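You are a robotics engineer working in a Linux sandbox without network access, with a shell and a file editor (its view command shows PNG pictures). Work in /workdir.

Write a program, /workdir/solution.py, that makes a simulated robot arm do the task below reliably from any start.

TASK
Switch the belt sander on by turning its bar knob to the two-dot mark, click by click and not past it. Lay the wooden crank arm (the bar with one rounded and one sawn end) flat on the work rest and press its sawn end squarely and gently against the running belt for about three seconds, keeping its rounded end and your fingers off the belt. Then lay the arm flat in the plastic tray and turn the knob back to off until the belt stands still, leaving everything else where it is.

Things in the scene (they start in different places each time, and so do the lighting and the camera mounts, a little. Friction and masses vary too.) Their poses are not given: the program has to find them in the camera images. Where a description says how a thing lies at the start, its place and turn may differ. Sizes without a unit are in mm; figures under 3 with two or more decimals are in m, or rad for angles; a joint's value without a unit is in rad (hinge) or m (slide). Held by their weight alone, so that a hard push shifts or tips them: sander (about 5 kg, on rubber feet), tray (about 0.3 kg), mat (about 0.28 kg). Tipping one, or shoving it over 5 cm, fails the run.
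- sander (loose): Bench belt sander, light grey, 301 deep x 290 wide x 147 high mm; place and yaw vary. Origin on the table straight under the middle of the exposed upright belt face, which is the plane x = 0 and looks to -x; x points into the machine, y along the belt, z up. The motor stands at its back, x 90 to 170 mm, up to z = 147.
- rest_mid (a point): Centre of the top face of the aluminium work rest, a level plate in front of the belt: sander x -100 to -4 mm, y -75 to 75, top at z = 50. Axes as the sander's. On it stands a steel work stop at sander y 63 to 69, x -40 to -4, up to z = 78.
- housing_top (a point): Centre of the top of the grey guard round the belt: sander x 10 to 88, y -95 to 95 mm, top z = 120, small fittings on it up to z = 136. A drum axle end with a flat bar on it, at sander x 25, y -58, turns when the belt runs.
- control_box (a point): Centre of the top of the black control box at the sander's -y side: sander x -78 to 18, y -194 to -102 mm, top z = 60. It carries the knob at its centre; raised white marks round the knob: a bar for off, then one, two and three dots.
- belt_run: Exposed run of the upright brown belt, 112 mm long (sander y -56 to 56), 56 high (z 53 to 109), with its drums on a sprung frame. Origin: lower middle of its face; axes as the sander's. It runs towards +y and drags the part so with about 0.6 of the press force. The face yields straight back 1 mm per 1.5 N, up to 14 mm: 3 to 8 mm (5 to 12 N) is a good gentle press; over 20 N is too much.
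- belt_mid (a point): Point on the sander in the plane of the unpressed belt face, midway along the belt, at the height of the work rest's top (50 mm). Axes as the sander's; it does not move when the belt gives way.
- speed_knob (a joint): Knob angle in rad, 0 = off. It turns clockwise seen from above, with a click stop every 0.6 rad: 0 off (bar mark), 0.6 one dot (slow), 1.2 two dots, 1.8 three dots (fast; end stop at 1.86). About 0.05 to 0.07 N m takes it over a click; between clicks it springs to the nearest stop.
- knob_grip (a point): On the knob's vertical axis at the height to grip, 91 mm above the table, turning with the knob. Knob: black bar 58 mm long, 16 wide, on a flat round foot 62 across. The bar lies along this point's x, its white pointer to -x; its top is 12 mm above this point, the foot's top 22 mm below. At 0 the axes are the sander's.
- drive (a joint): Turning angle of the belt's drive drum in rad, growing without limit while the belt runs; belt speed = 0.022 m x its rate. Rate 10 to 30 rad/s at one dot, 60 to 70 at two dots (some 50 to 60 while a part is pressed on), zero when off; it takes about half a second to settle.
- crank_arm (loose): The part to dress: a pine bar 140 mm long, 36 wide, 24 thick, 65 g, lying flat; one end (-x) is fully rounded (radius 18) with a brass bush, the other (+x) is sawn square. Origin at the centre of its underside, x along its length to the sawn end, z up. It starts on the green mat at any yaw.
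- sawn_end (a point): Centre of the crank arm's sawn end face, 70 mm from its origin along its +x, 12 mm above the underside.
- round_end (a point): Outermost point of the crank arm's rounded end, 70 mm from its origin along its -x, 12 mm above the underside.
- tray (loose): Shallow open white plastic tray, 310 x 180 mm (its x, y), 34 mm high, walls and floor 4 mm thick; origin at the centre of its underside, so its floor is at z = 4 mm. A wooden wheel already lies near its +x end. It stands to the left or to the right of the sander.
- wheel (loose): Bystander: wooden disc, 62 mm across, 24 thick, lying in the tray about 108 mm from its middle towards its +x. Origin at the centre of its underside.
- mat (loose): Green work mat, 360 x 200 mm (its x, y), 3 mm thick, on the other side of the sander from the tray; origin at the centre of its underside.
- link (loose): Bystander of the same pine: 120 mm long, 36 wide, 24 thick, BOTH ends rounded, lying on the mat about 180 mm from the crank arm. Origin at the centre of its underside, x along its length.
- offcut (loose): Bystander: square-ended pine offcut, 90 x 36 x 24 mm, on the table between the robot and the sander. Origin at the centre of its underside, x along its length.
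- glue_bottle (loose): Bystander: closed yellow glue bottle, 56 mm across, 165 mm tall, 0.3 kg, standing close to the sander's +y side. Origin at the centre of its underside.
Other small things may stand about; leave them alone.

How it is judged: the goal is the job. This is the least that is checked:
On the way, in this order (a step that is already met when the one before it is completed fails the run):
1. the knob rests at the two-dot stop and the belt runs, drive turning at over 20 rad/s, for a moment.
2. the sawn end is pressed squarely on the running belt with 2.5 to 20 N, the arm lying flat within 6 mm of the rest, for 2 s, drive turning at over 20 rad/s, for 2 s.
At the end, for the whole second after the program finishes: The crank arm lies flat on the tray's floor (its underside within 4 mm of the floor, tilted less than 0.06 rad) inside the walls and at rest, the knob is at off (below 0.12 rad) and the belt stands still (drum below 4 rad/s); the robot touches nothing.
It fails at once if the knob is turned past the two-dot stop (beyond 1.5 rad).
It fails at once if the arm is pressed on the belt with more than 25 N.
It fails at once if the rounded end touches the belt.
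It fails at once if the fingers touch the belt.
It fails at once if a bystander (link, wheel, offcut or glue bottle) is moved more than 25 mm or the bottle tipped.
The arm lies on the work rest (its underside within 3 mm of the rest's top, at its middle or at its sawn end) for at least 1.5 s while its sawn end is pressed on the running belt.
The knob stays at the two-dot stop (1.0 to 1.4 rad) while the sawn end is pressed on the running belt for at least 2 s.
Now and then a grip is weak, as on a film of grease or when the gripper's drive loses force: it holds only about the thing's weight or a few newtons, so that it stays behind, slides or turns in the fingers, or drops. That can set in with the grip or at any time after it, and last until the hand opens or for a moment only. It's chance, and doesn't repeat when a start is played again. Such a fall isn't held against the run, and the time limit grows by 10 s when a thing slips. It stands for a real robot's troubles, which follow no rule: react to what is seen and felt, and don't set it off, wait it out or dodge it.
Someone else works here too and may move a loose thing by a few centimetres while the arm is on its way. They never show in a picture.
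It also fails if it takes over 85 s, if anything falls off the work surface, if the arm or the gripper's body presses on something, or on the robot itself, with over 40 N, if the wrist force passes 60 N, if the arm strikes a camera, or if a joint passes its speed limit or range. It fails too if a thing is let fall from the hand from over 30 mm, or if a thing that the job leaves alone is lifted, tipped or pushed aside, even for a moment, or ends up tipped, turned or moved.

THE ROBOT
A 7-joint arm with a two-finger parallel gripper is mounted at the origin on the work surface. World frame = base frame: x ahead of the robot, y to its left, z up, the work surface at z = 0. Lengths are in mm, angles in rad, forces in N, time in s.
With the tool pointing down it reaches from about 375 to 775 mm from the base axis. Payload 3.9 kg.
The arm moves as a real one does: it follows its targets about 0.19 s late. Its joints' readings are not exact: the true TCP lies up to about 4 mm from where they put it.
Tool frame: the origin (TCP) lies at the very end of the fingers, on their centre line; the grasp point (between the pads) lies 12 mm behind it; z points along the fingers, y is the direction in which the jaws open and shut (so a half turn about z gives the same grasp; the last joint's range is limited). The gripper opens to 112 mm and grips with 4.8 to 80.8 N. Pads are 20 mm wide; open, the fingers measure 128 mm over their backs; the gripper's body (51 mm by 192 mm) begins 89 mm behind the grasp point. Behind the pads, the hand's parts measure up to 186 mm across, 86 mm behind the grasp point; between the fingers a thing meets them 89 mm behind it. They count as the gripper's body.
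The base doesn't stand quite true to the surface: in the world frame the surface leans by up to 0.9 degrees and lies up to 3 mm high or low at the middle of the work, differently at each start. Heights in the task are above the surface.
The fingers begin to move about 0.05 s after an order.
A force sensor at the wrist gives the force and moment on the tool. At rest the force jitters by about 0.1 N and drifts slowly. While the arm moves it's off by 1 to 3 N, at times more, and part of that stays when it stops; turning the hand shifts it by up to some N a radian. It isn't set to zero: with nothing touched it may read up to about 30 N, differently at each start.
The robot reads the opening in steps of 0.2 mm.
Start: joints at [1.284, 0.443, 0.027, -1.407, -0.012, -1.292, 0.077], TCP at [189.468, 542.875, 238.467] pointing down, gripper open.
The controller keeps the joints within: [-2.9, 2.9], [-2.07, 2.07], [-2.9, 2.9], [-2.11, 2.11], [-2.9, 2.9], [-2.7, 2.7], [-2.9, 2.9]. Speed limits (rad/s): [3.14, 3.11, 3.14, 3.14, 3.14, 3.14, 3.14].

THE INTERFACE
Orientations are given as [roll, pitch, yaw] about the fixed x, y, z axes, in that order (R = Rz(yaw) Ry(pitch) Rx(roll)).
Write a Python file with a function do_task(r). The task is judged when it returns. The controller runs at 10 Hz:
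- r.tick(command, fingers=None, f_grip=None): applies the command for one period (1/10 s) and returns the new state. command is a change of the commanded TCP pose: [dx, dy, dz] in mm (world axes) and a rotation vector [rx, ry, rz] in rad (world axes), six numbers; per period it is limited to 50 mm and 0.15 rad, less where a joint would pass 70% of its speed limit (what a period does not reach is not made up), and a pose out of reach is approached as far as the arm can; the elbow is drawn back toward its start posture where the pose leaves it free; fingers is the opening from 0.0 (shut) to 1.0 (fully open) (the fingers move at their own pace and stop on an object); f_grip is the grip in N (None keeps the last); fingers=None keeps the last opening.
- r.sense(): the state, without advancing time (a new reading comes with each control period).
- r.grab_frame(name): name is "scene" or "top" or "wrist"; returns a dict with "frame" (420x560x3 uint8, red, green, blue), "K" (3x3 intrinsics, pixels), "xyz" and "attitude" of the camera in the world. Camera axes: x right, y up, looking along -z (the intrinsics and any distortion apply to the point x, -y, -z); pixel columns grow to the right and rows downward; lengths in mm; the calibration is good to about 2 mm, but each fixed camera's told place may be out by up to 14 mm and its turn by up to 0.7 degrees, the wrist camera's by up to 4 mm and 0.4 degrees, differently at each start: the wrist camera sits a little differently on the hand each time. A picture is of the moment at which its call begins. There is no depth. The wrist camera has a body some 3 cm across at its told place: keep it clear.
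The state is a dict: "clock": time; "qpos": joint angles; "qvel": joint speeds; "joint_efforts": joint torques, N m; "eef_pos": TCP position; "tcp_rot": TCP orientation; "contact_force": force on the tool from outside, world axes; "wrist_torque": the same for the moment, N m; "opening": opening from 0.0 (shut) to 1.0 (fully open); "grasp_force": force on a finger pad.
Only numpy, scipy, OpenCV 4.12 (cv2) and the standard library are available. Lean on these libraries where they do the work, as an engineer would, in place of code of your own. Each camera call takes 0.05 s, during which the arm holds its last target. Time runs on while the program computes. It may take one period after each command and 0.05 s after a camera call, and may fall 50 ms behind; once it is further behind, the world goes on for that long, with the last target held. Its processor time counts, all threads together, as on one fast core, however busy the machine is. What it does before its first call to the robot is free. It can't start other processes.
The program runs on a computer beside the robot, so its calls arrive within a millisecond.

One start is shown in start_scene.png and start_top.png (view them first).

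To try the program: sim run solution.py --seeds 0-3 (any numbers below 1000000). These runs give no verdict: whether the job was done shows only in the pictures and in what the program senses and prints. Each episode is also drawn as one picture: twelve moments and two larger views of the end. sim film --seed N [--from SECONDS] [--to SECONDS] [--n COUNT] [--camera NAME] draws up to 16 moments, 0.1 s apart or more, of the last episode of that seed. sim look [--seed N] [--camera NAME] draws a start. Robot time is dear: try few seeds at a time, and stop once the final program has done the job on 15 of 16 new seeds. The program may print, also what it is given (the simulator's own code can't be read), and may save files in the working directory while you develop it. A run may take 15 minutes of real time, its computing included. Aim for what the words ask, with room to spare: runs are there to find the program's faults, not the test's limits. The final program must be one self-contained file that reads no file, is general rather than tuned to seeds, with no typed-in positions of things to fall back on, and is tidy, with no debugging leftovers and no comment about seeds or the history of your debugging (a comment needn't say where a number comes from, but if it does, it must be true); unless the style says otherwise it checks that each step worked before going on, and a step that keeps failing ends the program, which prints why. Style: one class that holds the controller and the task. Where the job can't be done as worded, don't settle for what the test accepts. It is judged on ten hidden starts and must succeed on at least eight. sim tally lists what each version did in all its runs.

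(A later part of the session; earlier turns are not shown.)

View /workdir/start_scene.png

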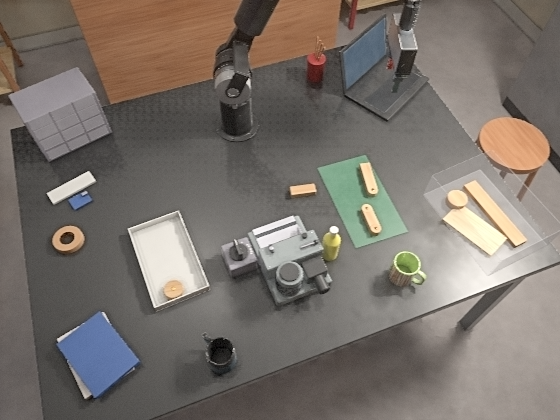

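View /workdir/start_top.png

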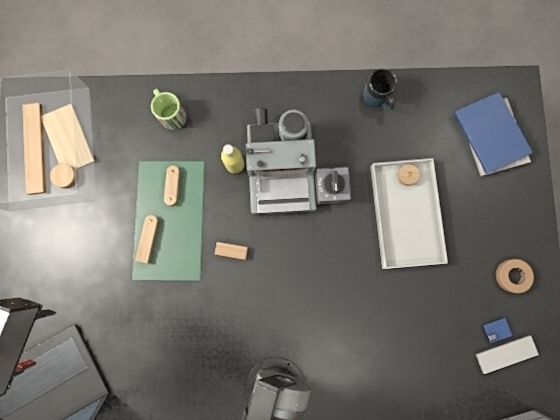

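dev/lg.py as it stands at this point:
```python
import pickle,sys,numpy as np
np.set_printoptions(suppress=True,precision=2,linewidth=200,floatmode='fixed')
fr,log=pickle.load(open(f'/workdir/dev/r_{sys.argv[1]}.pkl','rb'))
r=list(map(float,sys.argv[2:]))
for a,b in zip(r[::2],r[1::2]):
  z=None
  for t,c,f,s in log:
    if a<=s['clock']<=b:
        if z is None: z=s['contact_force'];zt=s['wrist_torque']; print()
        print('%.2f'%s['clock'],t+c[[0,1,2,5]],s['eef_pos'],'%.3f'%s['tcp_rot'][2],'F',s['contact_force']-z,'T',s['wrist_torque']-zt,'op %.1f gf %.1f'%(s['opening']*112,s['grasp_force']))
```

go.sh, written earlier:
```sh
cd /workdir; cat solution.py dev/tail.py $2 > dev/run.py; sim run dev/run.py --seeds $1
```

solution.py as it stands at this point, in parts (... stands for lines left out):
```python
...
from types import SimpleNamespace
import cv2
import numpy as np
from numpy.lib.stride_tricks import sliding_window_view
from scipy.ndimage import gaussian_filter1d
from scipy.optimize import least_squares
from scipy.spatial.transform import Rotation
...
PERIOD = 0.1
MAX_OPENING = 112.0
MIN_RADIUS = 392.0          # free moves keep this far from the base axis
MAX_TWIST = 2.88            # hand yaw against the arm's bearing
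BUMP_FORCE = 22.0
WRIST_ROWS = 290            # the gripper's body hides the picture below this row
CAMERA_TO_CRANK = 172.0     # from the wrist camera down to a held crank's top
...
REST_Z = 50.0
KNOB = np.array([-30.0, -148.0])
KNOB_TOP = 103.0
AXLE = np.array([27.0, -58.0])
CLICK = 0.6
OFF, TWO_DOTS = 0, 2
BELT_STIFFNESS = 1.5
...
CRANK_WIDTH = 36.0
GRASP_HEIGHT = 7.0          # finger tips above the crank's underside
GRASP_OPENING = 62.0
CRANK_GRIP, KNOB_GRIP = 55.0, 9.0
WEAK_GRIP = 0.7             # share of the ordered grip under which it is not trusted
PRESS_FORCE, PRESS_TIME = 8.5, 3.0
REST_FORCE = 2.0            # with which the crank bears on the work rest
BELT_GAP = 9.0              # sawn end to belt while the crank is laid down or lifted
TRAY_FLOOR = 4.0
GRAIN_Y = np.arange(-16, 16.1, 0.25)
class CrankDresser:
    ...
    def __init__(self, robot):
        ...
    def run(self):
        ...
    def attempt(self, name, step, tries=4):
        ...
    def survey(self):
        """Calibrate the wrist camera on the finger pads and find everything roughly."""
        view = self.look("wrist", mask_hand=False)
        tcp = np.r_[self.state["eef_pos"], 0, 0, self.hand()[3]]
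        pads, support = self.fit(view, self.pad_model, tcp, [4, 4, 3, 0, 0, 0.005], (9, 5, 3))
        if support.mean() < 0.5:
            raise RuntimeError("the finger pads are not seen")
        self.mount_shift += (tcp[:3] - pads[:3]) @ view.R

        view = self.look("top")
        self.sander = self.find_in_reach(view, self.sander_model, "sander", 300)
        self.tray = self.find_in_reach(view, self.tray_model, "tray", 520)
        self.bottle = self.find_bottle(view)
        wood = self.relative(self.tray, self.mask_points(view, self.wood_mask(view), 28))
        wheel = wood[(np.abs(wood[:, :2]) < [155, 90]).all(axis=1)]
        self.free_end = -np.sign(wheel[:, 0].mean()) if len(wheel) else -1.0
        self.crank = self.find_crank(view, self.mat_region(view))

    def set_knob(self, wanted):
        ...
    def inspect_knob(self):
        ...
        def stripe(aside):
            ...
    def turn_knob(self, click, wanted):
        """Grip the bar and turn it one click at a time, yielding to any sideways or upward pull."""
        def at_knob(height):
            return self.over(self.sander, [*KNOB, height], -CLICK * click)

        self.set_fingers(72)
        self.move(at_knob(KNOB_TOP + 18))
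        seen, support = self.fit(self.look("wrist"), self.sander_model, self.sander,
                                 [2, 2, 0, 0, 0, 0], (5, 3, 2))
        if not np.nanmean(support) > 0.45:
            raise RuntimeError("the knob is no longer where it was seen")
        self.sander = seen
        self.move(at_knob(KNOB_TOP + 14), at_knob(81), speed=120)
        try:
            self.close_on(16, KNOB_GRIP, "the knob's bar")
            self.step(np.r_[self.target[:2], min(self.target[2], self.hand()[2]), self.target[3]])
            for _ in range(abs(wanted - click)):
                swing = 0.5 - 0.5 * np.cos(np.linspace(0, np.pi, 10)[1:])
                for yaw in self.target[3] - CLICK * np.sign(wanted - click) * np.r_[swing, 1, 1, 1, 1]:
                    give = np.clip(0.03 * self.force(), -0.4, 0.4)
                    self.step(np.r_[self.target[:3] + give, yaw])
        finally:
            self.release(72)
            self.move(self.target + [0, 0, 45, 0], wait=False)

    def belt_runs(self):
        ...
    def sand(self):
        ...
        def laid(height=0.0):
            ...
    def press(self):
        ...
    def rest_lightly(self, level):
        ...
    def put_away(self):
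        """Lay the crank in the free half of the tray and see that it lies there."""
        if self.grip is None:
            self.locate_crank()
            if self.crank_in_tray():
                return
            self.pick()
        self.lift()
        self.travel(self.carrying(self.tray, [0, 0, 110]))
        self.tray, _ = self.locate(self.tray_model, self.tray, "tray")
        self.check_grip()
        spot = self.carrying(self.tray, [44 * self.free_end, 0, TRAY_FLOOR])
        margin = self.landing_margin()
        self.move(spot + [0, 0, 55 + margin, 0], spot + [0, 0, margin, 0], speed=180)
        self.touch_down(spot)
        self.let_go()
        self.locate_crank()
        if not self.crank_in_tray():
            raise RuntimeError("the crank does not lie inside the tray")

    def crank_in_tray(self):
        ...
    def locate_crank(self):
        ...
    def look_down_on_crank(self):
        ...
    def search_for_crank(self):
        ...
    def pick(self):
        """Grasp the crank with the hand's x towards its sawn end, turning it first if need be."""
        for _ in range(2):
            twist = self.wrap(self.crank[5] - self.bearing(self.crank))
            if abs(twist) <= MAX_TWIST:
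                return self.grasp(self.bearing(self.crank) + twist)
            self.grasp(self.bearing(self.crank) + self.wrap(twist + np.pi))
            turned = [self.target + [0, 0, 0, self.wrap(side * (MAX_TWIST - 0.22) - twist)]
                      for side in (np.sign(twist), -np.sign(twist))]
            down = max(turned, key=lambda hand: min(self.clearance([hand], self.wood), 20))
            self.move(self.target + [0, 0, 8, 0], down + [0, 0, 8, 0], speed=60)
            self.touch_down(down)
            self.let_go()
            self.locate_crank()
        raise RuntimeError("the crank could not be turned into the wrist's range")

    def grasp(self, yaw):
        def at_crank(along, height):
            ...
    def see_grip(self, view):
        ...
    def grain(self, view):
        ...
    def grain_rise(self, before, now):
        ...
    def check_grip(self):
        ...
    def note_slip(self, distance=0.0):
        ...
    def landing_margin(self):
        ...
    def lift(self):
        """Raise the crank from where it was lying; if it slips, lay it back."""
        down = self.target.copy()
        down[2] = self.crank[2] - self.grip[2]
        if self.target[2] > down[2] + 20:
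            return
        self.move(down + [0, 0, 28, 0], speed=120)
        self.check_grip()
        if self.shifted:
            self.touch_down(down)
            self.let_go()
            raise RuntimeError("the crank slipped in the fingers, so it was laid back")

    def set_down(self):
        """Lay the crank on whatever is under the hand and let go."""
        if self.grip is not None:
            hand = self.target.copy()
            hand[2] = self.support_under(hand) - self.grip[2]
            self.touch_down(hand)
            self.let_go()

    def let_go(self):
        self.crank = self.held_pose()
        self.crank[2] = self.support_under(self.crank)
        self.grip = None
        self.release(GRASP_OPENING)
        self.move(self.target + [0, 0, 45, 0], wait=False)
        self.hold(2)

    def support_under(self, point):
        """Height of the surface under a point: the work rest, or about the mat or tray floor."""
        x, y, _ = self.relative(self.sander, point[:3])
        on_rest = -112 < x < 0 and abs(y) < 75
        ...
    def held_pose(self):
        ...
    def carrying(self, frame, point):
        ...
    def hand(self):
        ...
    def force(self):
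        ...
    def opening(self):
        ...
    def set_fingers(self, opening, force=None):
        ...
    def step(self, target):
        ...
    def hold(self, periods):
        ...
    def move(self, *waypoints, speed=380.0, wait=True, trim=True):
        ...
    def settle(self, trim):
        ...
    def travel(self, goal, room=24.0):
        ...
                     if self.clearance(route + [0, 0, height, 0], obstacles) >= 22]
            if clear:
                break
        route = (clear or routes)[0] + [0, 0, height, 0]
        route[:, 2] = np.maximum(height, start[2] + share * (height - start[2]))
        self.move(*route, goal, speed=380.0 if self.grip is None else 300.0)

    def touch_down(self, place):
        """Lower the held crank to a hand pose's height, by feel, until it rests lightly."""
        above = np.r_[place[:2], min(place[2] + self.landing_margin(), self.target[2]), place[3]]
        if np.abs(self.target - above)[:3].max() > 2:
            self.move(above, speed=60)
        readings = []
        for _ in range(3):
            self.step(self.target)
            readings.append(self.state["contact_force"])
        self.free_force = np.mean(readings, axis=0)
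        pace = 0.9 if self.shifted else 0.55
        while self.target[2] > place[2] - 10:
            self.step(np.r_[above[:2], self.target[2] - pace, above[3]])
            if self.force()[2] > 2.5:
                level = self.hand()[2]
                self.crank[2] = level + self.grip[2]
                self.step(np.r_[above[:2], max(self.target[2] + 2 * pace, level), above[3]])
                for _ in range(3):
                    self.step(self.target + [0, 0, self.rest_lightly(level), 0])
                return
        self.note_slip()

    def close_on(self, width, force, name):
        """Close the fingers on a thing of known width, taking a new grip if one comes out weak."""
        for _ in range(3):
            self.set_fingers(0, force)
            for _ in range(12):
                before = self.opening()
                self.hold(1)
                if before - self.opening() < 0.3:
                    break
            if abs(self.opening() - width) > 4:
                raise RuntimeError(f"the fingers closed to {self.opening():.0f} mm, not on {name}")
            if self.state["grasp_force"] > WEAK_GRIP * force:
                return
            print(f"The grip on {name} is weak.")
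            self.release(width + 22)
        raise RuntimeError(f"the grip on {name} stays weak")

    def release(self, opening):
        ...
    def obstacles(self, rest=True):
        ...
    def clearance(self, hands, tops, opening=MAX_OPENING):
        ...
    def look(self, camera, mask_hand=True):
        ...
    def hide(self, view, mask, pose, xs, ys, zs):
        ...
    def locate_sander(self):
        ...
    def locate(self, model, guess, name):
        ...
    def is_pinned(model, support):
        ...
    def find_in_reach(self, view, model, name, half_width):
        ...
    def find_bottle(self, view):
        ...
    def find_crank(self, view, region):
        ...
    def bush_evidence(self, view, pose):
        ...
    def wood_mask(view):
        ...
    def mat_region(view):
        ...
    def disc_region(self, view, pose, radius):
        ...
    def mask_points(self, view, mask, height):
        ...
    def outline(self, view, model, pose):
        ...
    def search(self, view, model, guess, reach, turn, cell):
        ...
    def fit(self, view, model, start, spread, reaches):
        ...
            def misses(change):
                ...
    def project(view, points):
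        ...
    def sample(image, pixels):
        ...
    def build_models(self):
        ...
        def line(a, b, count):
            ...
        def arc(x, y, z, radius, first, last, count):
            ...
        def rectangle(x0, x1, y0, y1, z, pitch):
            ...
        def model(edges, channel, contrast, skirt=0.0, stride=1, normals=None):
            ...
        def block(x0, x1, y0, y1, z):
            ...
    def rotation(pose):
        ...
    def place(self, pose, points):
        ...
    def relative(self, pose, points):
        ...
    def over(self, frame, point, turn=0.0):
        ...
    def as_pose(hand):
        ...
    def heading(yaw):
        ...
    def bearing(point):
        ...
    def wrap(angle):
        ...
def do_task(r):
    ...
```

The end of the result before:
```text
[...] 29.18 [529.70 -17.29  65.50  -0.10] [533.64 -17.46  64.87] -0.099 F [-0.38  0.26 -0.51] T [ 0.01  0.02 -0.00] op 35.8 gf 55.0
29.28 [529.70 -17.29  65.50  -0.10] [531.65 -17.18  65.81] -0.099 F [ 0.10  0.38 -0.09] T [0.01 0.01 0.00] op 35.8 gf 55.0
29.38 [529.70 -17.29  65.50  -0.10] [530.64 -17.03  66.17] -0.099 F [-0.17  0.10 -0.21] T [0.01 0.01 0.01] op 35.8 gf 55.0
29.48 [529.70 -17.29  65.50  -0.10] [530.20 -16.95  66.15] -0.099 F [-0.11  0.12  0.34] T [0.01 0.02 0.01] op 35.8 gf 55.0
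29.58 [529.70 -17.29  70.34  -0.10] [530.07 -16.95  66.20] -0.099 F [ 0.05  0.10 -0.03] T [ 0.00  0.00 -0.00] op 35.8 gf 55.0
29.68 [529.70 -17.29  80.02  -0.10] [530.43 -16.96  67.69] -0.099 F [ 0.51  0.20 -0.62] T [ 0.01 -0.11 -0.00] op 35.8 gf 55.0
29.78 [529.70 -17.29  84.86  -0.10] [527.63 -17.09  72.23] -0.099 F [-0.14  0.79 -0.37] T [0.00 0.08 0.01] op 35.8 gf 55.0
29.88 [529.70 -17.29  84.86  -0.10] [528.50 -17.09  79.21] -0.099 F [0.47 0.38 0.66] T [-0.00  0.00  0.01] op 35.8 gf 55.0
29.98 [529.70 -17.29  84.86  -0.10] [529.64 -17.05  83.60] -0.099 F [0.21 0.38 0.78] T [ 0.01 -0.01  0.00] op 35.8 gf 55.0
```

```bash
cd /workdir; python3 - <<'E'
s=open('solution.py').read()
a='''            for _ in range(abs(wanted - click)):'''
s=s.replace(a,'''            centre = self.target[:3]\n'''+a)
a='''np.r_[self.target[:3] + give, yaw]'''
assert a in s
s=s.replace(a,'''np.r_[np.clip(self.target[:3] + give, centre - 3, centre + 3), yaw]''')
open('solution.py','w').write(s)
E
cat > dev/h_move.py <<'E'
def hook(c,rec):
    rng=np.random.default_rng(int(abs(c.state['contact_force'][0])*1000))
    def off():
        a=rng.uniform(0,6.28); return np.r_[38*np.cos(a),38*np.sin(a),0,0,0,rng.choice([-.12,.12])]
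    tr=c.travel; n=[0]
    def travel(*a,**k):
        n[0]+=1
        if n[0]==3: pass
        return tr(*a,**k)
    lc=c.locate_crank; first=[1]
    def locate_crank():
        if first: first.pop(); c.crank=c.crank+off()*[1.2,1.2,0,0,0,3]; lc(); c.sander=c.sander+off(); c.tray=c.tray+off()
        else: lc()
    c.locate_crank=locate_crank
    pa=c.put_away
    def put_away(): pa(); c.sander=c.sander+off()
    c.put_away=put_away
E
cat > dev/h_drop.py <<'E'
def hook(c,rec):
    tr=c.travel; tk=rec.tick; st={'n':None,'done':0}
    def travel(*a,**k):
        if c.grip is not None and not st['done']: st['n']=0; st['done']=1
        return tr(*a,**k)
    def tick(cmd,*a):
        if st['n'] is not None:
            st['n']+=1
            if st['n']==13: a=(0.42,55)
            if st['n']==15: a=(0,55); st['n']=None
        return tk(cmd,*a)
    c.travel=travel; rec.tick=tick
E
bash dev/go.sh 19-21 dev/h_move.py; bash dev/go.sh 22 dev/h_drop.py
```

```text
seed 19: ran (50.3 s, 0.15 s of it while the program computed)
  peaks (forces smoothed over 0.04 s; joint_speed as a share of its limit): {'wrist_N': 18.52, 'joint_speed': 0.49}
  printed:
      0.0 s  survey: done
     12.2 s  switch on: done
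    Pressed with 7.6 N; the belt dragged with 4.6 N.
     29.4 s  sand: done
     37.6 s  put away: done
     49.0 s  switch off: done
    Job done.
    maxq [1.28 0.72 0.36 2.08 0.21 1.29 1.27] tag 2901 end 48.95
seed 20: ran (52.62 s, 0.07 s of it while the program computed)
  peaks (forces smoothed over 0.04 s; joint_speed as a share of its limit): {'wrist_N': 15.91, 'joint_speed': 0.44}
  printed:
      0.0 s  survey: done
     12.6 s  switch on: done
    Pressed with 7.8 N; the belt dragged with 4.3 N.
     30.4 s  sand: done
     39.6 s  put away: done
     51.3 s  switch off: done
    Job done.
    maxq [1.28 0.75 0.24 1.98 0.17 1.29 1.58] tag 7465 end 51.2667
seed 21: ran (65.71 s, 0.06 s of it while the program computed)
  peaks (forces smoothed over 0.04 s; joint_speed as a share of its limit): {'wrist_N': 38.86, 'joint_speed': 0.39}
  printed:
      0.0 s  survey: done
     12.3 s  switch on: done
     24.6 s  sand: the crank slipped in the fingers, so it was laid back
    Pressed with 7.9 N; the belt dragged with 3.5 N.
     42.9 s  sand: done
     53.1 s  put away: done
     64.4 s  switch off: done
    Job done.
    maxq [1.28 0.84 0.39 2.1  0.28 1.29 2.66] tag 4423 end 64.3583
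seed 19 drawn, picture: /workdir/pics/film_29_19.png
seed 20 drawn, picture: /workdir/pics/film_29_20.png
seed 21 drawn, picture: /workdir/pics/film_29_21.png
3 run
seed 22: ran (56.32 s, 0.07 s of it while the program computed)
  peaks (forces smoothed over 0.04 s; joint_speed as a share of its limit): {'wrist_N': 17.43, 'joint_speed': 0.38}
  printed:
      0.0 s  survey: done
     12.4 s  switch on: done
     19.5 s  sand: the crank has left the fingers
    Pressed with 8.0 N; the belt dragged with 4.6 N.
     35.3 s  sand: done
     43.7 s  put away: done
     55.0 s  switch off: done
    Job done.
    maxq [1.28 0.77 0.29 2.08 0.19 1.29 0.75] tag 2844 end 54.9667
seed 22 drawn, picture: /workdir/pics/film_30_22.png
1 run
```

```bash
cd /workdir/dev; awk '$1+0>14 && $1+0<32' r_4423.txt | cut -c1-140; python3 - <<'E'
import pickle,numpy as np
np.set_printoptions(suppress=True,precision=1)
fr,log=pickle.load(open('r_4423.pkl','rb'))
F=np.array([l[3]['contact_force'] for l in log]);T=np.array([l[3]['clock'] for l in log]); d=np.linalg.norm(F-np.median(F,0),axis=1)
print([(round(t,1),round(x)) for t,x in zip(T,d) if x>16])
E
python3 lg.py 4423 18.6 24.2; awk '$1+0>17 && $1+0<25' r_2844.txt | cut -c1-140
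```

```text
 16.1   #9 fit crank_model [ 465.21 -420.12    6.87] 0.068 [1.  1.  0.4 0.6]
 16.1   #9 fit crank_model [ 466.71 -420.2     8.55] 3.209 [1. 1. 1. 1.]
 16.3- 17.7 move None hand [ 466.56 -419.66   54.87   -3.07] gf 0 op 62.0
 17.7   #10 fit crank_model [ 467.22 -420.39    9.31] 3.211 [ 1.  1.  1. nan]
 17.7- 18.7 move None hand [ 467.41 -420.09   16.32   -3.07] gf 0 op 62.0
 18.8- 19.3 close_on None hand [ 466.9  -419.68   15.12   -3.07] gf 55 op 35.8
 19.3   #11 fit crank_model [ 467.17 -419.38   11.74] -3.076 [ 1.  1.  1. nan]
 19.3- 19.3 see_grip [-0.29 -0.28 -3.38 -0.  ] hand [ 466.9  -419.68   15.12   -3.07] gf 55 op 35.8
 19.3- 20.2 move None hand [ 467.12 -419.8    43.23   -3.07] gf 8 op 36.0
 20.2   #12 fit crank_model [ 467.35 -419.43   39.29] -3.075 [ 1.  1.  1. nan]
 20.2- 20.2 see_grip [-0.26 -0.36 -3.93 -0.  ] hand [ 467.12 -419.8    43.23   -3.07] gf 8 op 36.0
 20.2- 20.2 grain_rise 0.0 hand [ 467.12 -419.8    43.23   -3.07] gf 8 op 36.0
 20.2- 21.0 move None hand [ 467.68 -420.3    27.47   -3.07] gf 8 op 36.0
 20.2- 23.8 touch_down None hand [ 467.78 -420.92    9.52   -3.07] gf 9 op 36.0
 24.1- 24.4 move None hand [ 463.28 -416.98   21.11   -3.07] gf 0 op 62.0
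 24.8- 25.6 move None hand [ 478.   -421.62  129.85   -3.08] gf 0 op 112.0
 25.6   #13 fit crank_model [ 467.24 -428.46    7.54] 0.042 [1.  1.  0.5 0.6]
 25.6   #13 fit crank_model [ 468.83 -428.49    9.14] 3.184 [1. 1. 1. 1.]
 25.8- 26.8 move None hand [ 469.65 -428.27   57.76   -3.1 ] gf 0 op 62.0
 26.8   #14 fit crank_model [ 468.77 -428.89    9.89] 3.183 [ 1.  1.  1. nan]
 26.8- 27.8 move None hand [ 468.96 -428.39   16.9    -3.1 ] gf 0 op 62.0
 27.9- 28.4 close_on None hand [ 468.53 -429.2    16.96   -3.1 ] gf 55 op 35.8
 28.4   #15 fit crank_model [ 469.   -428.86   11.67] -3.101 [ 1.  1.  1. nan]
 28.4- 28.4 see_grip [-0.48 -0.32 -5.28  0.  ] hand [ 468.53 -429.2    16.96   -3.1 ] gf 55 op 35.8
 28.4- 29.3 move None hand [ 468.59 -428.52   45.1    -3.1 ] gf 55 op 35.8
 29.3   #16 fit crank_model [ 469.08 -428.39   40.35] -3.101 [ 1.  1.  1. nan]
 29.3- 29.3 see_grip [-0.5  -0.11 -4.75 -0.  ] hand [ 468.59 -428.52   45.1    -3.1 ] gf 55 op 35.8
 29.3- 29.3 grain_rise 0.0 hand [ 468.59 -428.52   45.1    -3.1 ] gf 55 op 35.8
 29.3- 33.0 move None hand [390.83  33.81  99.25  -0.2 ] gf 55 op 35.8
[(np.float64(23.9), 19), (np.float64(24.0), 31), (np.float64(24.1), 38), (np.float64(24.2), 32)]

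18.61 [ 467.22 -420.39   15.31   -3.07] [ 467.28 -419.96   17.03] -3.072 F [0.00 0.00 0.00] T [0.00 0.00 0.00] op 62.0 gf 0.0
18.71 [ 467.22 -420.39   15.31   -3.07] [ 467.41 -420.09   16.32] -3.072 F [ 0.51 -0.12  0.24] T [ 0.00 -0.00 -0.01] op 62.0 gf 0.0
18.81 [ 467.22 -420.39   17.01   -3.07] [ 467.31 -420.03   15.78] -3.073 F [ 0.67 -0.27  0.02] T [-0.00  0.00 -0.01] op 62.0 gf 0.0
18.91 [ 467.22 -420.39   17.01   -3.07] [ 467.20 -419.93   15.41] -3.073 F [ 0.38 -0.14  0.03] T [ 0.01 -0.01 -0.01] op 59.2 gf 0.0
19.01 [ 467.22 -420.39   17.01   -3.07] [ 467.06 -419.89   15.02] -3.073 F [ 0.46 -0.14  0.26] T [ 0.01 -0.01 -0.02] op 48.5 gf 0.0
19.11 [ 467.22 -420.39   17.01   -3.07] [ 466.93 -419.81   14.66] -3.072 F [ 0.68 -1.11  0.25] T [-0.08 -0.03  0.00] op 36.2 gf 0.1
19.21 [ 467.22 -420.39   17.01   -3.07] [ 466.92 -419.76   14.69] -3.072 F [ 0.57 -0.12 -0.62] T [-0.01 -0.01 -0.02] op 35.8 gf 55.0
19.31 [ 467.22 -420.39   17.01   -3.07] [ 466.90 -419.68   15.12] -3.073 F [ 0.19 -0.42 -0.81] T [ 0.01  0.01 -0.02] op 35.8 gf 55.0
19.46 [ 467.22 -420.39   21.36   -3.07] [ 467.43 -420.05   16.67] -3.073 F [ 0.59 -0.08 -1.06] T [ 0.00  0.01 -0.01] op 36.0 gf 8.5
19.56 [ 467.22 -420.39   30.07   -3.07] [ 467.54 -420.20   18.80] -3.073 F [ 0.69 -0.40 -1.27] T [ 0.01 -0.01 -0.02] op 36.0 gf 8.4
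19.66 [ 467.22 -420.39   38.77   -3.07] [ 466.22 -419.12   23.54] -3.073 F [ 0.51 -0.77 -0.68] T [ 0.01 -0.01 -0.01] op 36.0 gf 8.4
19.76 [ 467.22 -420.39   43.12   -3.07] [ 465.13 -418.28   30.57] -3.073 F [ 0.87 -0.35 -1.21] T [ 0.04  0.04 -0.01] op 36.0 gf 8.4
19.86 [ 467.22 -420.39   43.12   -3.07] [ 466.30 -419.26   38.03] -3.073 F [ 1.10 -0.79 -0.65] T [ 0.01 -0.00 -0.02] op 36.0 gf 8.4
19.96 [ 467.22 -420.39   43.12   -3.07] [ 467.08 -419.82   42.08] -3.072 F [ 0.71 -0.35 -0.49] T [ 0.01  0.01 -0.01] op 36.0 gf 8.4
20.06 [ 467.22 -420.39   43.12   -3.07] [ 467.14 -419.82   43.11] -3.072 F [ 0.28 -0.23 -0.71] T [ 0.02  0.00 -0.01] op 36.0 gf 8.4
20.16 [ 467.22 -420.39   43.12   -3.07] [ 467.12 -419.80   43.23] -3.073 F [ 0.42 -0.47 -0.70] T [ 0.01  0.00 -0.02] op 36.0 gf 8.4
20.31 [ 467.22 -420.39   40.29   -3.07] [ 467.32 -419.96   43.40] -3.073 F [ 0.29 -0.38 -0.64] T [ 0.02  0.00 -0.02] op 36.0 gf 8.4
20.41 [ 467.22 -420.39   34.62   -3.07] [ 467.42 -420.05   43.33] -3.072 F [ 0.23 -0.20 -0.92] T [ 0.01  0.01 -0.02] op 36.0 gf 8.4
20.51 [ 467.22 -420.39   28.96   -3.07] [ 468.81 -421.14   43.24] -3.072 F [ 0.46 -0.35 -0.67] T [ 0.02  0.03 -0.01] op 36.0 gf 8.4
20.61 [ 467.22 -420.39   26.12   -3.07] [ 470.39 -422.45   40.55] -3.072 F [ 1.34 -0.76 -0.42] T [-0.01 -0.02 -0.02] op 36.0 gf 8.4
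20.71 [ 467.22 -420.39   26.12   -3.07] [ 469.16 -421.39   34.30] -3.072 F [ 0.41 -0.65 -0.99] T [ 0.03  0.01 -0.02] op 36.0 gf 8.4
20.81 [ 467.22 -420.39   26.12   -3.07] [ 468.14 -420.58   29.91] -3.072 F [ 0.83  0.16 -0.79] T [ 0.02  0.03 -0.01] op 36.0 gf 8.4
20.91 [ 467.22 -420.39   26.12   -3.07] [ 467.81 -420.35   28.13] -3.073 F [ 0.28 -0.29 -0.49] T [ 0.00 -0.00 -0.02] op 36.0 gf 8.4
21.01 [ 467.22 -420.39   26.12   -3.07] [ 467.68 -420.30   27.47] -3.072 F [ 0.55  0.10 -0.57] T [ 0.00 -0.00 -0.01] op 36.0 gf 8.4
21.11 [ 467.22 -420.39   26.12   -3.07] [ 467.60 -420.19   27.18] -3.072 F [ 0.49 -0.18 -0.45] T [-0.01 -0.00  0.00] op 36.0 gf 8.4
21.21 [ 467.22 -420.39   26.12   -3.07] [ 467.53 -420.15   26.95] -3.072 F [ 0.55 -0.14 -0.56] T [ 0.01  0.00 -0.01] op 36.0 gf 8.4
21.31 [ 467.22 -420.39   26.12   -3.07] [ 467.42 -420.10   26.74] -3.072 F [ 0.49 -0.27 -0.60] T [ 0.00 -0.00 -0.01] op 36.0 gf 8.4
21.41 [ 467.22 -420.39   25.22   -3.07] [ 467.39 -420.05   26.53] -3.073 F [ 0.15 -0.16 -0.62] T [ 0.01  0.01 -0.01] op 36.0 gf 8.4
21.51 [ 467.22 -420.39   24.32   -3.07] [ 467.45 -420.07   26.29] -3.072 F [ 0.28 -0.17 -0.72] T [ 0.01 -0.00 -0.01] op 36.0 gf 8.4
21.61 [ 467.22 -420.39   23.42   -3.07] [ 467.54 -420.18   25.99] -3.073 F [ 0.09 -0.04 -0.61] T [-0.00 -0.00  0.00] op 36.0 gf 8.4
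21.71 [ 467.22 -420.39   22.52   -3.07] [ 467.56 -420.21   25.20] -3.073 F [ 0.08 -0.02 -0.41] T [ 0.01 -0.01 -0.02] op 36.0 gf 8.4
21.81 [ 467.22 -420.39   21.62   -3.07] [ 467.45 -420.08   24.01] -3.072 F [-0.06 -0.08 -0.76] T [ 0.00 -0.01 -0.01] op 36.0 gf 8.4
21.91 [ 467.22 -420.39   20.72   -3.07] [ 467.37 -420.05   22.96] -3.073 F [ 0.40  0.01 -0.51] T [ 0.02 -0.01 -0.02] op 36.0 gf 8.4
22.01 [ 467.22 -420.39   19.82   -3.07] [ 467.39 -420.08   22.08] -3.073 F [ 0.47  0.05 -0.97] T [ 0.01 -0.00 -0.01] op 36.0 gf 8.4
22.11 [ 467.22 -420.39   18.92   -3.07] [ 467.44 -420.06   21.22] -3.073 F [ 0.44 -0.36 -0.41] T [ 0.01  0.02 -0.01] op 36.0 gf 8.4
22.21 [ 467.22 -420.39   18.02   -3.07] [ 467.39 -420.07   20.30] -3.073 F [ 0.29 -0.25 -0.85] T [ 0.01  0.02 -0.02] op 36.0 gf 8.4
22.31 [ 467.22 -420.39   17.12   -3.07] [ 467.42 -420.06   19.43] -3.072 F [ 0.26 -0.09 -1.16] T [ 0.02  0.01 -0.02] op 36.0 gf 8.4
22.41 [ 467.22 -420.39   16.22   -3.07] [ 467.43 -420.07   18.53] -3.073 F [ 0.17 -0.23 -0.95] T [ 0.01  0.01 -0.02] op 36.0 gf 8.4
22.51 [ 467.22 -420.39   15.32   -3.07] [ 467.40 -420.11   17.63] -3.073 F [ 0.38 -0.55 -0.93] T [ 0.02  0.02 -0.01] op 36.0 gf 8.4
22.61 [ 467.22 -420.39   14.42   -3.07] [ 467.40 -420.09   16.71] -3.073 F [ 0.35 -0.10 -0.63] T [ 0.00 -0.00 -0.01] op 36.0 gf 8.4
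22.71 [ 467.22 -420.39   13.52   -3.07] [ 467.42 -420.10   15.85] -3.072 F [ 0.65 -0.14 -0.78] T [ 0.01 -0.00 -0.00] op 36.0 gf 8.4
22.81 [ 467.22 -420.39   12.62   -3.07] [ 467.43 -420.09   14.95] -3.072 F [ 0.34 -0.24 -0.31] T [-0.01 -0.01 -0.00] op 36.0 gf 8.4
22.91 [ 467.22 -420.39   11.72   -3.07] [ 467.50 -420.09   14.21] -3.072 F [0.18 0.27 0.95] T [ 0.09  0.02 -0.01] op 36.0 gf 8.4
23.01 [ 467.22 -420.39   10.82   -3.07] [ 467.53 -420.07   13.31] -3.072 F [0.17 0.17 0.83] T [ 0.09  0.01 -0.01] op 36.0 gf 8.4
23.11 [ 467.22 -420.39    9.92   -3.07] [ 467.52 -420.07   12.35] -3.072 F [0.28 0.14 1.17] T [ 0.09  0.00 -0.01] op 36.0 gf 8.4
23.21 [ 467.22 -420.39    9.02   -3.07] [ 467.47 -420.08   11.41] -3.072 F [0.33 0.30 0.73] T [ 0.08  0.00 -0.01] op 36.0 gf 8.4
23.31 [ 467.22 -420.39    8.12   -3.07] [ 467.44 -420.11   10.48] -3.073 F [0.27 0.24 1.01] T [ 0.07  0.01 -0.01] op 36.0 gf 8.4
23.41 [ 467.22 -420.39    7.22   -3.07] [ 467.45 -420.11    9.61] -3.072 F [0.13 1.13 5.69] T [ 0.08  0.09 -0.01] op 36.0 gf 10.7
23.51 [ 467.22 -420.39    9.61   -3.07] [ 467.67 -420.73    9.54] -3.072 F [0.18 0.51 7.41] T [-0.05  0.06 -0.02] op 36.0 gf 8.6
23.61 [ 467.22 -420.39    9.91   -3.07] [ 467.71 -420.81    9.53] -3.072 F [0.17 0.65 8.35] T [-0.02  0.10 -0.02] op 36.0 gf 8.6
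23.71 [ 467.22 -420.39   10.25   -3.07] [ 467.76 -420.86    9.53] -3.072 F [-0.03  0.46  8.96] T [-0.02  0.09 -0.01] op 36.0 gf 8.6
23.81 [ 467.22 -420.39   10.63   -3.07] [ 467.78 -420.92    9.52] -3.072 F [0.37 0.77 9.52] T [-0.06  0.10 -0.01] op 36.0 gf 8.7
23.91 [ 467.22 -420.39   10.63   -3.07] [ 467.77 -420.35    9.49] -3.072 F [-0.87  7.91 16.99] T [ 1.40  0.39 -0.06] op 38.4 gf 8.4
24.01 [ 467.22 -420.39   10.63   -3.07] [ 467.71 -419.18    9.47] -3.072 F [-2.22 12.07 27.83] T [ 1.95  0.59 -0.14] op 49.3 gf 13.9
24.11 [ 467.22 -420.39   10.63   -3.07] [ 467.77 -418.64    9.51] -3.072 F [-2.77 14.04 34.18] T [ 2.13  0.65 -0.22] op 59.4 gf 17.2
 17.8   #12 fit crank_model [ 456.89 -423.84   34.72] -0.868 [ 1.  1.  1. nan]
 17.8- 17.8 see_grip [-0.12 -0.43 -5.79  0.  ] hand [ 457.3  -423.66   40.52   -0.87] gf 55 op 35.8
 17.8- 17.8 grain_rise -0.5 hand [ 457.3  -423.66   40.52   -0.87] gf 55 op 35.8
 17.8- 19.5 move RAISED the crank has left the fingers
 19.7- 20.6 move None hand [ 382.9  -114.68  128.19   -0.13] gf 0 op 111.1
 20.6   #13 fit crank_model [ 393.01 -190.22    2.06] 2.721 [1.  1.  0.6 0.5]
 20.6   #13 fit crank_model [ 391.64 -189.42    2.5 ] 5.863 [1. 1. 1. 1.]
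 20.8- 21.9 move None hand [ 392.86 -189.05   51.3    -0.42] gf 0 op 62.0
 21.9   #14 fit crank_model [ 390.31 -189.05    2.87] 5.861 [ 1.  1.  1. nan]
 21.9- 22.9 move None hand [ 390.18 -189.2     9.99   -0.42] gf 0 op 62.0
 23.0- 23.5 close_on None hand [ 389.95 -188.87    9.9    -0.42] gf 55 op 35.5
 23.5   #15 fit crank_model [ 389.8  -189.1     3.36] -0.420 [ 1.  1.  1. nan]
 23.5- 23.5 see_grip [-0.05 -0.27 -6.54  0.  ] hand [ 389.95 -188.87    9.9    -0.42] gf 55 op 35.5
 23.5- 24.4 move None hand [ 390.43 -188.35   38.13   -0.42] gf 55 op 35.5
 24.4   #16 fit crank_model [ 390.27 -188.52   31.83] -0.419 [ 1.  1.  1. nan]
 24.4- 24.4 see_grip [-0.07 -0.22 -6.31  0.  ] hand [ 390.43 -188.35   38.13   -0.42] gf 55 op 35.5
 24.4- 24.4 grain_rise 0.5 hand [ 390.43 -188.35   38.13   -0.42] gf 55 op 35.5
 24.4- 26.0 move None hand [408.46 -71.77  95.67   0.06] gf 55 op 35.5
```

```bash
cd /workdir; python3 - <<'E'
s=open('solution.py').read()
def rep(a,b):
    global s
    assert s.count(a)==1,(s.count(a),a)
    s=s.replace(a,b)
def between(a,b,new):
    global s
    i=s.index(a); j=s.index(b,i); s=s[:i]+new+s[j:]
between("    def touch_down","    def close_on",'''    def touch_down(self, place, beyond=5.0):
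        """Lower the held crank by feel until it rests lightly, at most a little beyond its place."""
        above = np.r_[place[:2], min(place[2] + self.landing_margin(), self.target[2]), place[3]]
        if np.abs(self.target - above)[:3].max() > 2:
            self.move(above, speed=60)
        readings = []
        for _ in range(3):
            self.step(self.target)
            readings.append(self.state["contact_force"])
        self.free_force = np.mean(readings, axis=0)
        while (height := self.hand()[2] - place[2]) > -beyond:
            # In a weak grip the crank slides under little more than its own weight.
            if self.force()[2] > (1.2 if self.shifted and height < 4 else 2.5):
                break
            pace = 0.9 if height > 8 else 0.55
            self.step(np.r_[above[:2], self.target[2] - pace, above[3]])
            if self.target[2] < place[2] - beyond - 4:
                break
        if self.force()[2] < 2.5:
            self.note_slip()
        level = self.hand()[2]
        self.crank[2] = level + self.grip[2]
        self.step(np.r_[above[:2], max(self.target[2] + 1, level), above[3]])
        for _ in range(3):
            self.step(self.target + [0, 0, self.rest_lightly(level), 0])

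''')
rep('''            self.touch_down(down)
            self.let_go()
            raise''','''            self.touch_down(down, beyond=1.5)
            self.let_go()
            raise''')
rep('''    def let_go(self):
''','''    def let_go(self):
        """Take any load off the surface, open the fingers and rise clear of the crank."""
        for _ in range(5):
            if self.force()[2] < 2 * REST_FORCE:
                break
            self.step(self.target + [0, 0, 0.8, 0])
''')
open('solution.py','w').write(s)
E
cd dev; python3 - <<'E'
import pickle,glob,numpy as np
np.set_printoptions(suppress=True,precision=0)
for p in sorted(glob.glob('r_*.pkl')):
    fr,log=pickle.load(open(p,'rb'))
    top=fr[1]['fits']; S=[f['fits'][-1][1] for f in fr[2:] if f.get('fits') and f['fits'][-1][0]=='sander_model']
    T=[f['fits'][-1][1] for f in fr[2:] if f.get('fits') and f['fits'][-1][0]=='tray_model']
    C=[f['fits'][-1][1] for f in fr[2:] if f.get('fits') and f['fits'][-1][0]=='crank_model']
    d=(S[0]-top[0][1])[:2]
    dc=min([(C[0]-t[1])[:2]-d for t in top[2:]],key=np.linalg.norm)
    gf=np.array([l[3]['grasp_force'] for l in log])
    print(p,'top err',d,'sander drift',np.ptp(S,axis=0)[:2],'crank',dc,(C[1]-C[0])[:2],'tray',(T[0]-top[1][1])[:2]-d if T else '')
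E
```

```text
r_1448.pkl top err [-2. -2.] sander drift [2. 2.] crank [ 6. -0.] [-0. -0.] tray [-0. -6.]
r_1463.pkl top err [-1.  5.] sander drift [1. 1.] crank [ 8. -5.] [-3. -0.] tray [-5. -7.]
r_173.pkl top err [-2. 11.] sander drift [2. 2.] crank [8. 1.] [ 0. -0.] tray [-4. -5.]
r_1809.pkl top err [-13.  -6.] sander drift [2. 1.] crank [-2. -6.] [2. 0.] tray [ 3. -1.]
r_1885.pkl top err [-2.  5.] sander drift [3. 1.] crank [ 4. -3.] [ 1. -1.] tray [ 2. -4.]
r_2314.pkl top err [-1.  3.] sander drift [2. 1.] crank [-1. -6.] [ 2. -0.] tray [ 6. -5.]
r_266.pkl top err [-14.   0.] sander drift [2. 1.] crank [ 0. -6.] [-1. -0.] tray 
r_2844.pkl top err [4. 7.] sander drift [3. 1.] crank [3. 4.] [-0.  0.] tray [-2. -4.]
r_2897.pkl top err [-2. -5.] sander drift [2. 1.] crank [-1.  1.] [-0.  0.] tray [ 5. -5.]
r_2901.pkl top err [-11. -12.] sander drift [2. 1.] crank [ 1. -3.] [-2. -2.] tray [-13.  -3.]
r_3181.pkl top err [-3. 12.] sander drift [4. 1.] crank [ 1. -3.] [ 2. -0.] tray 
r_3420.pkl top err [2. 6.] sander drift [2. 1.] crank [1. 1.] [-0. -2.] tray 
r_3461.pkl top err [-15.  -3.] sander drift [2. 1.] crank [6. 0.] [ 2. -1.] tray [-4. -6.]
r_3549.pkl top err [-10.   4.] sander drift [3. 1.] crank [-5. -9.] [-2. -0.] tray [ 7. -4.]
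r_3734.pkl top err [-5. -3.] sander drift [1. 1.] crank [ 5. -2.] [ 4. -1.] tray [-2. -5.]
r_3898.pkl top err [ 7. 14.] sander drift [2. 2.] crank [ 1. -0.] [1. 2.] tray [ 5. -3.]
r_4342.pkl top err [  3. -11.] sander drift [2. 1.] crank [0. 4.] [ 0. -0.] tray [ 2. -2.]
r_4423.pkl top err [-13. -10.] sander drift [2. 2.] crank [6. 6.] [ 1. -0.] tray [-2. -6.]
r_5244.pkl top err [14.  2.] sander drift [2. 2.] crank [1. 3.] [ 0. -0.] tray [ 0. -3.]
r_7465.pkl top err [ 1. 13.] sander drift [2. 2.] crank [0. 6.] [-1. -2.] tray [ 1. -1.]
r_8005.pkl top err [6. 3.] sander drift [3. 2.] crank [-3. -4.] [-1. -1.] tray [ 7. -4.]
r_8718.pkl top err [14. -9.] sander drift [1. 1.] crank [ 4. -3.] [-0. -3.] tray [ -8. -16.]
r_951.pkl top err [  8. -16.] sander drift [2. 2.] crank [1. 2.] [-0.  0.] tray [ 3. -4.]
```

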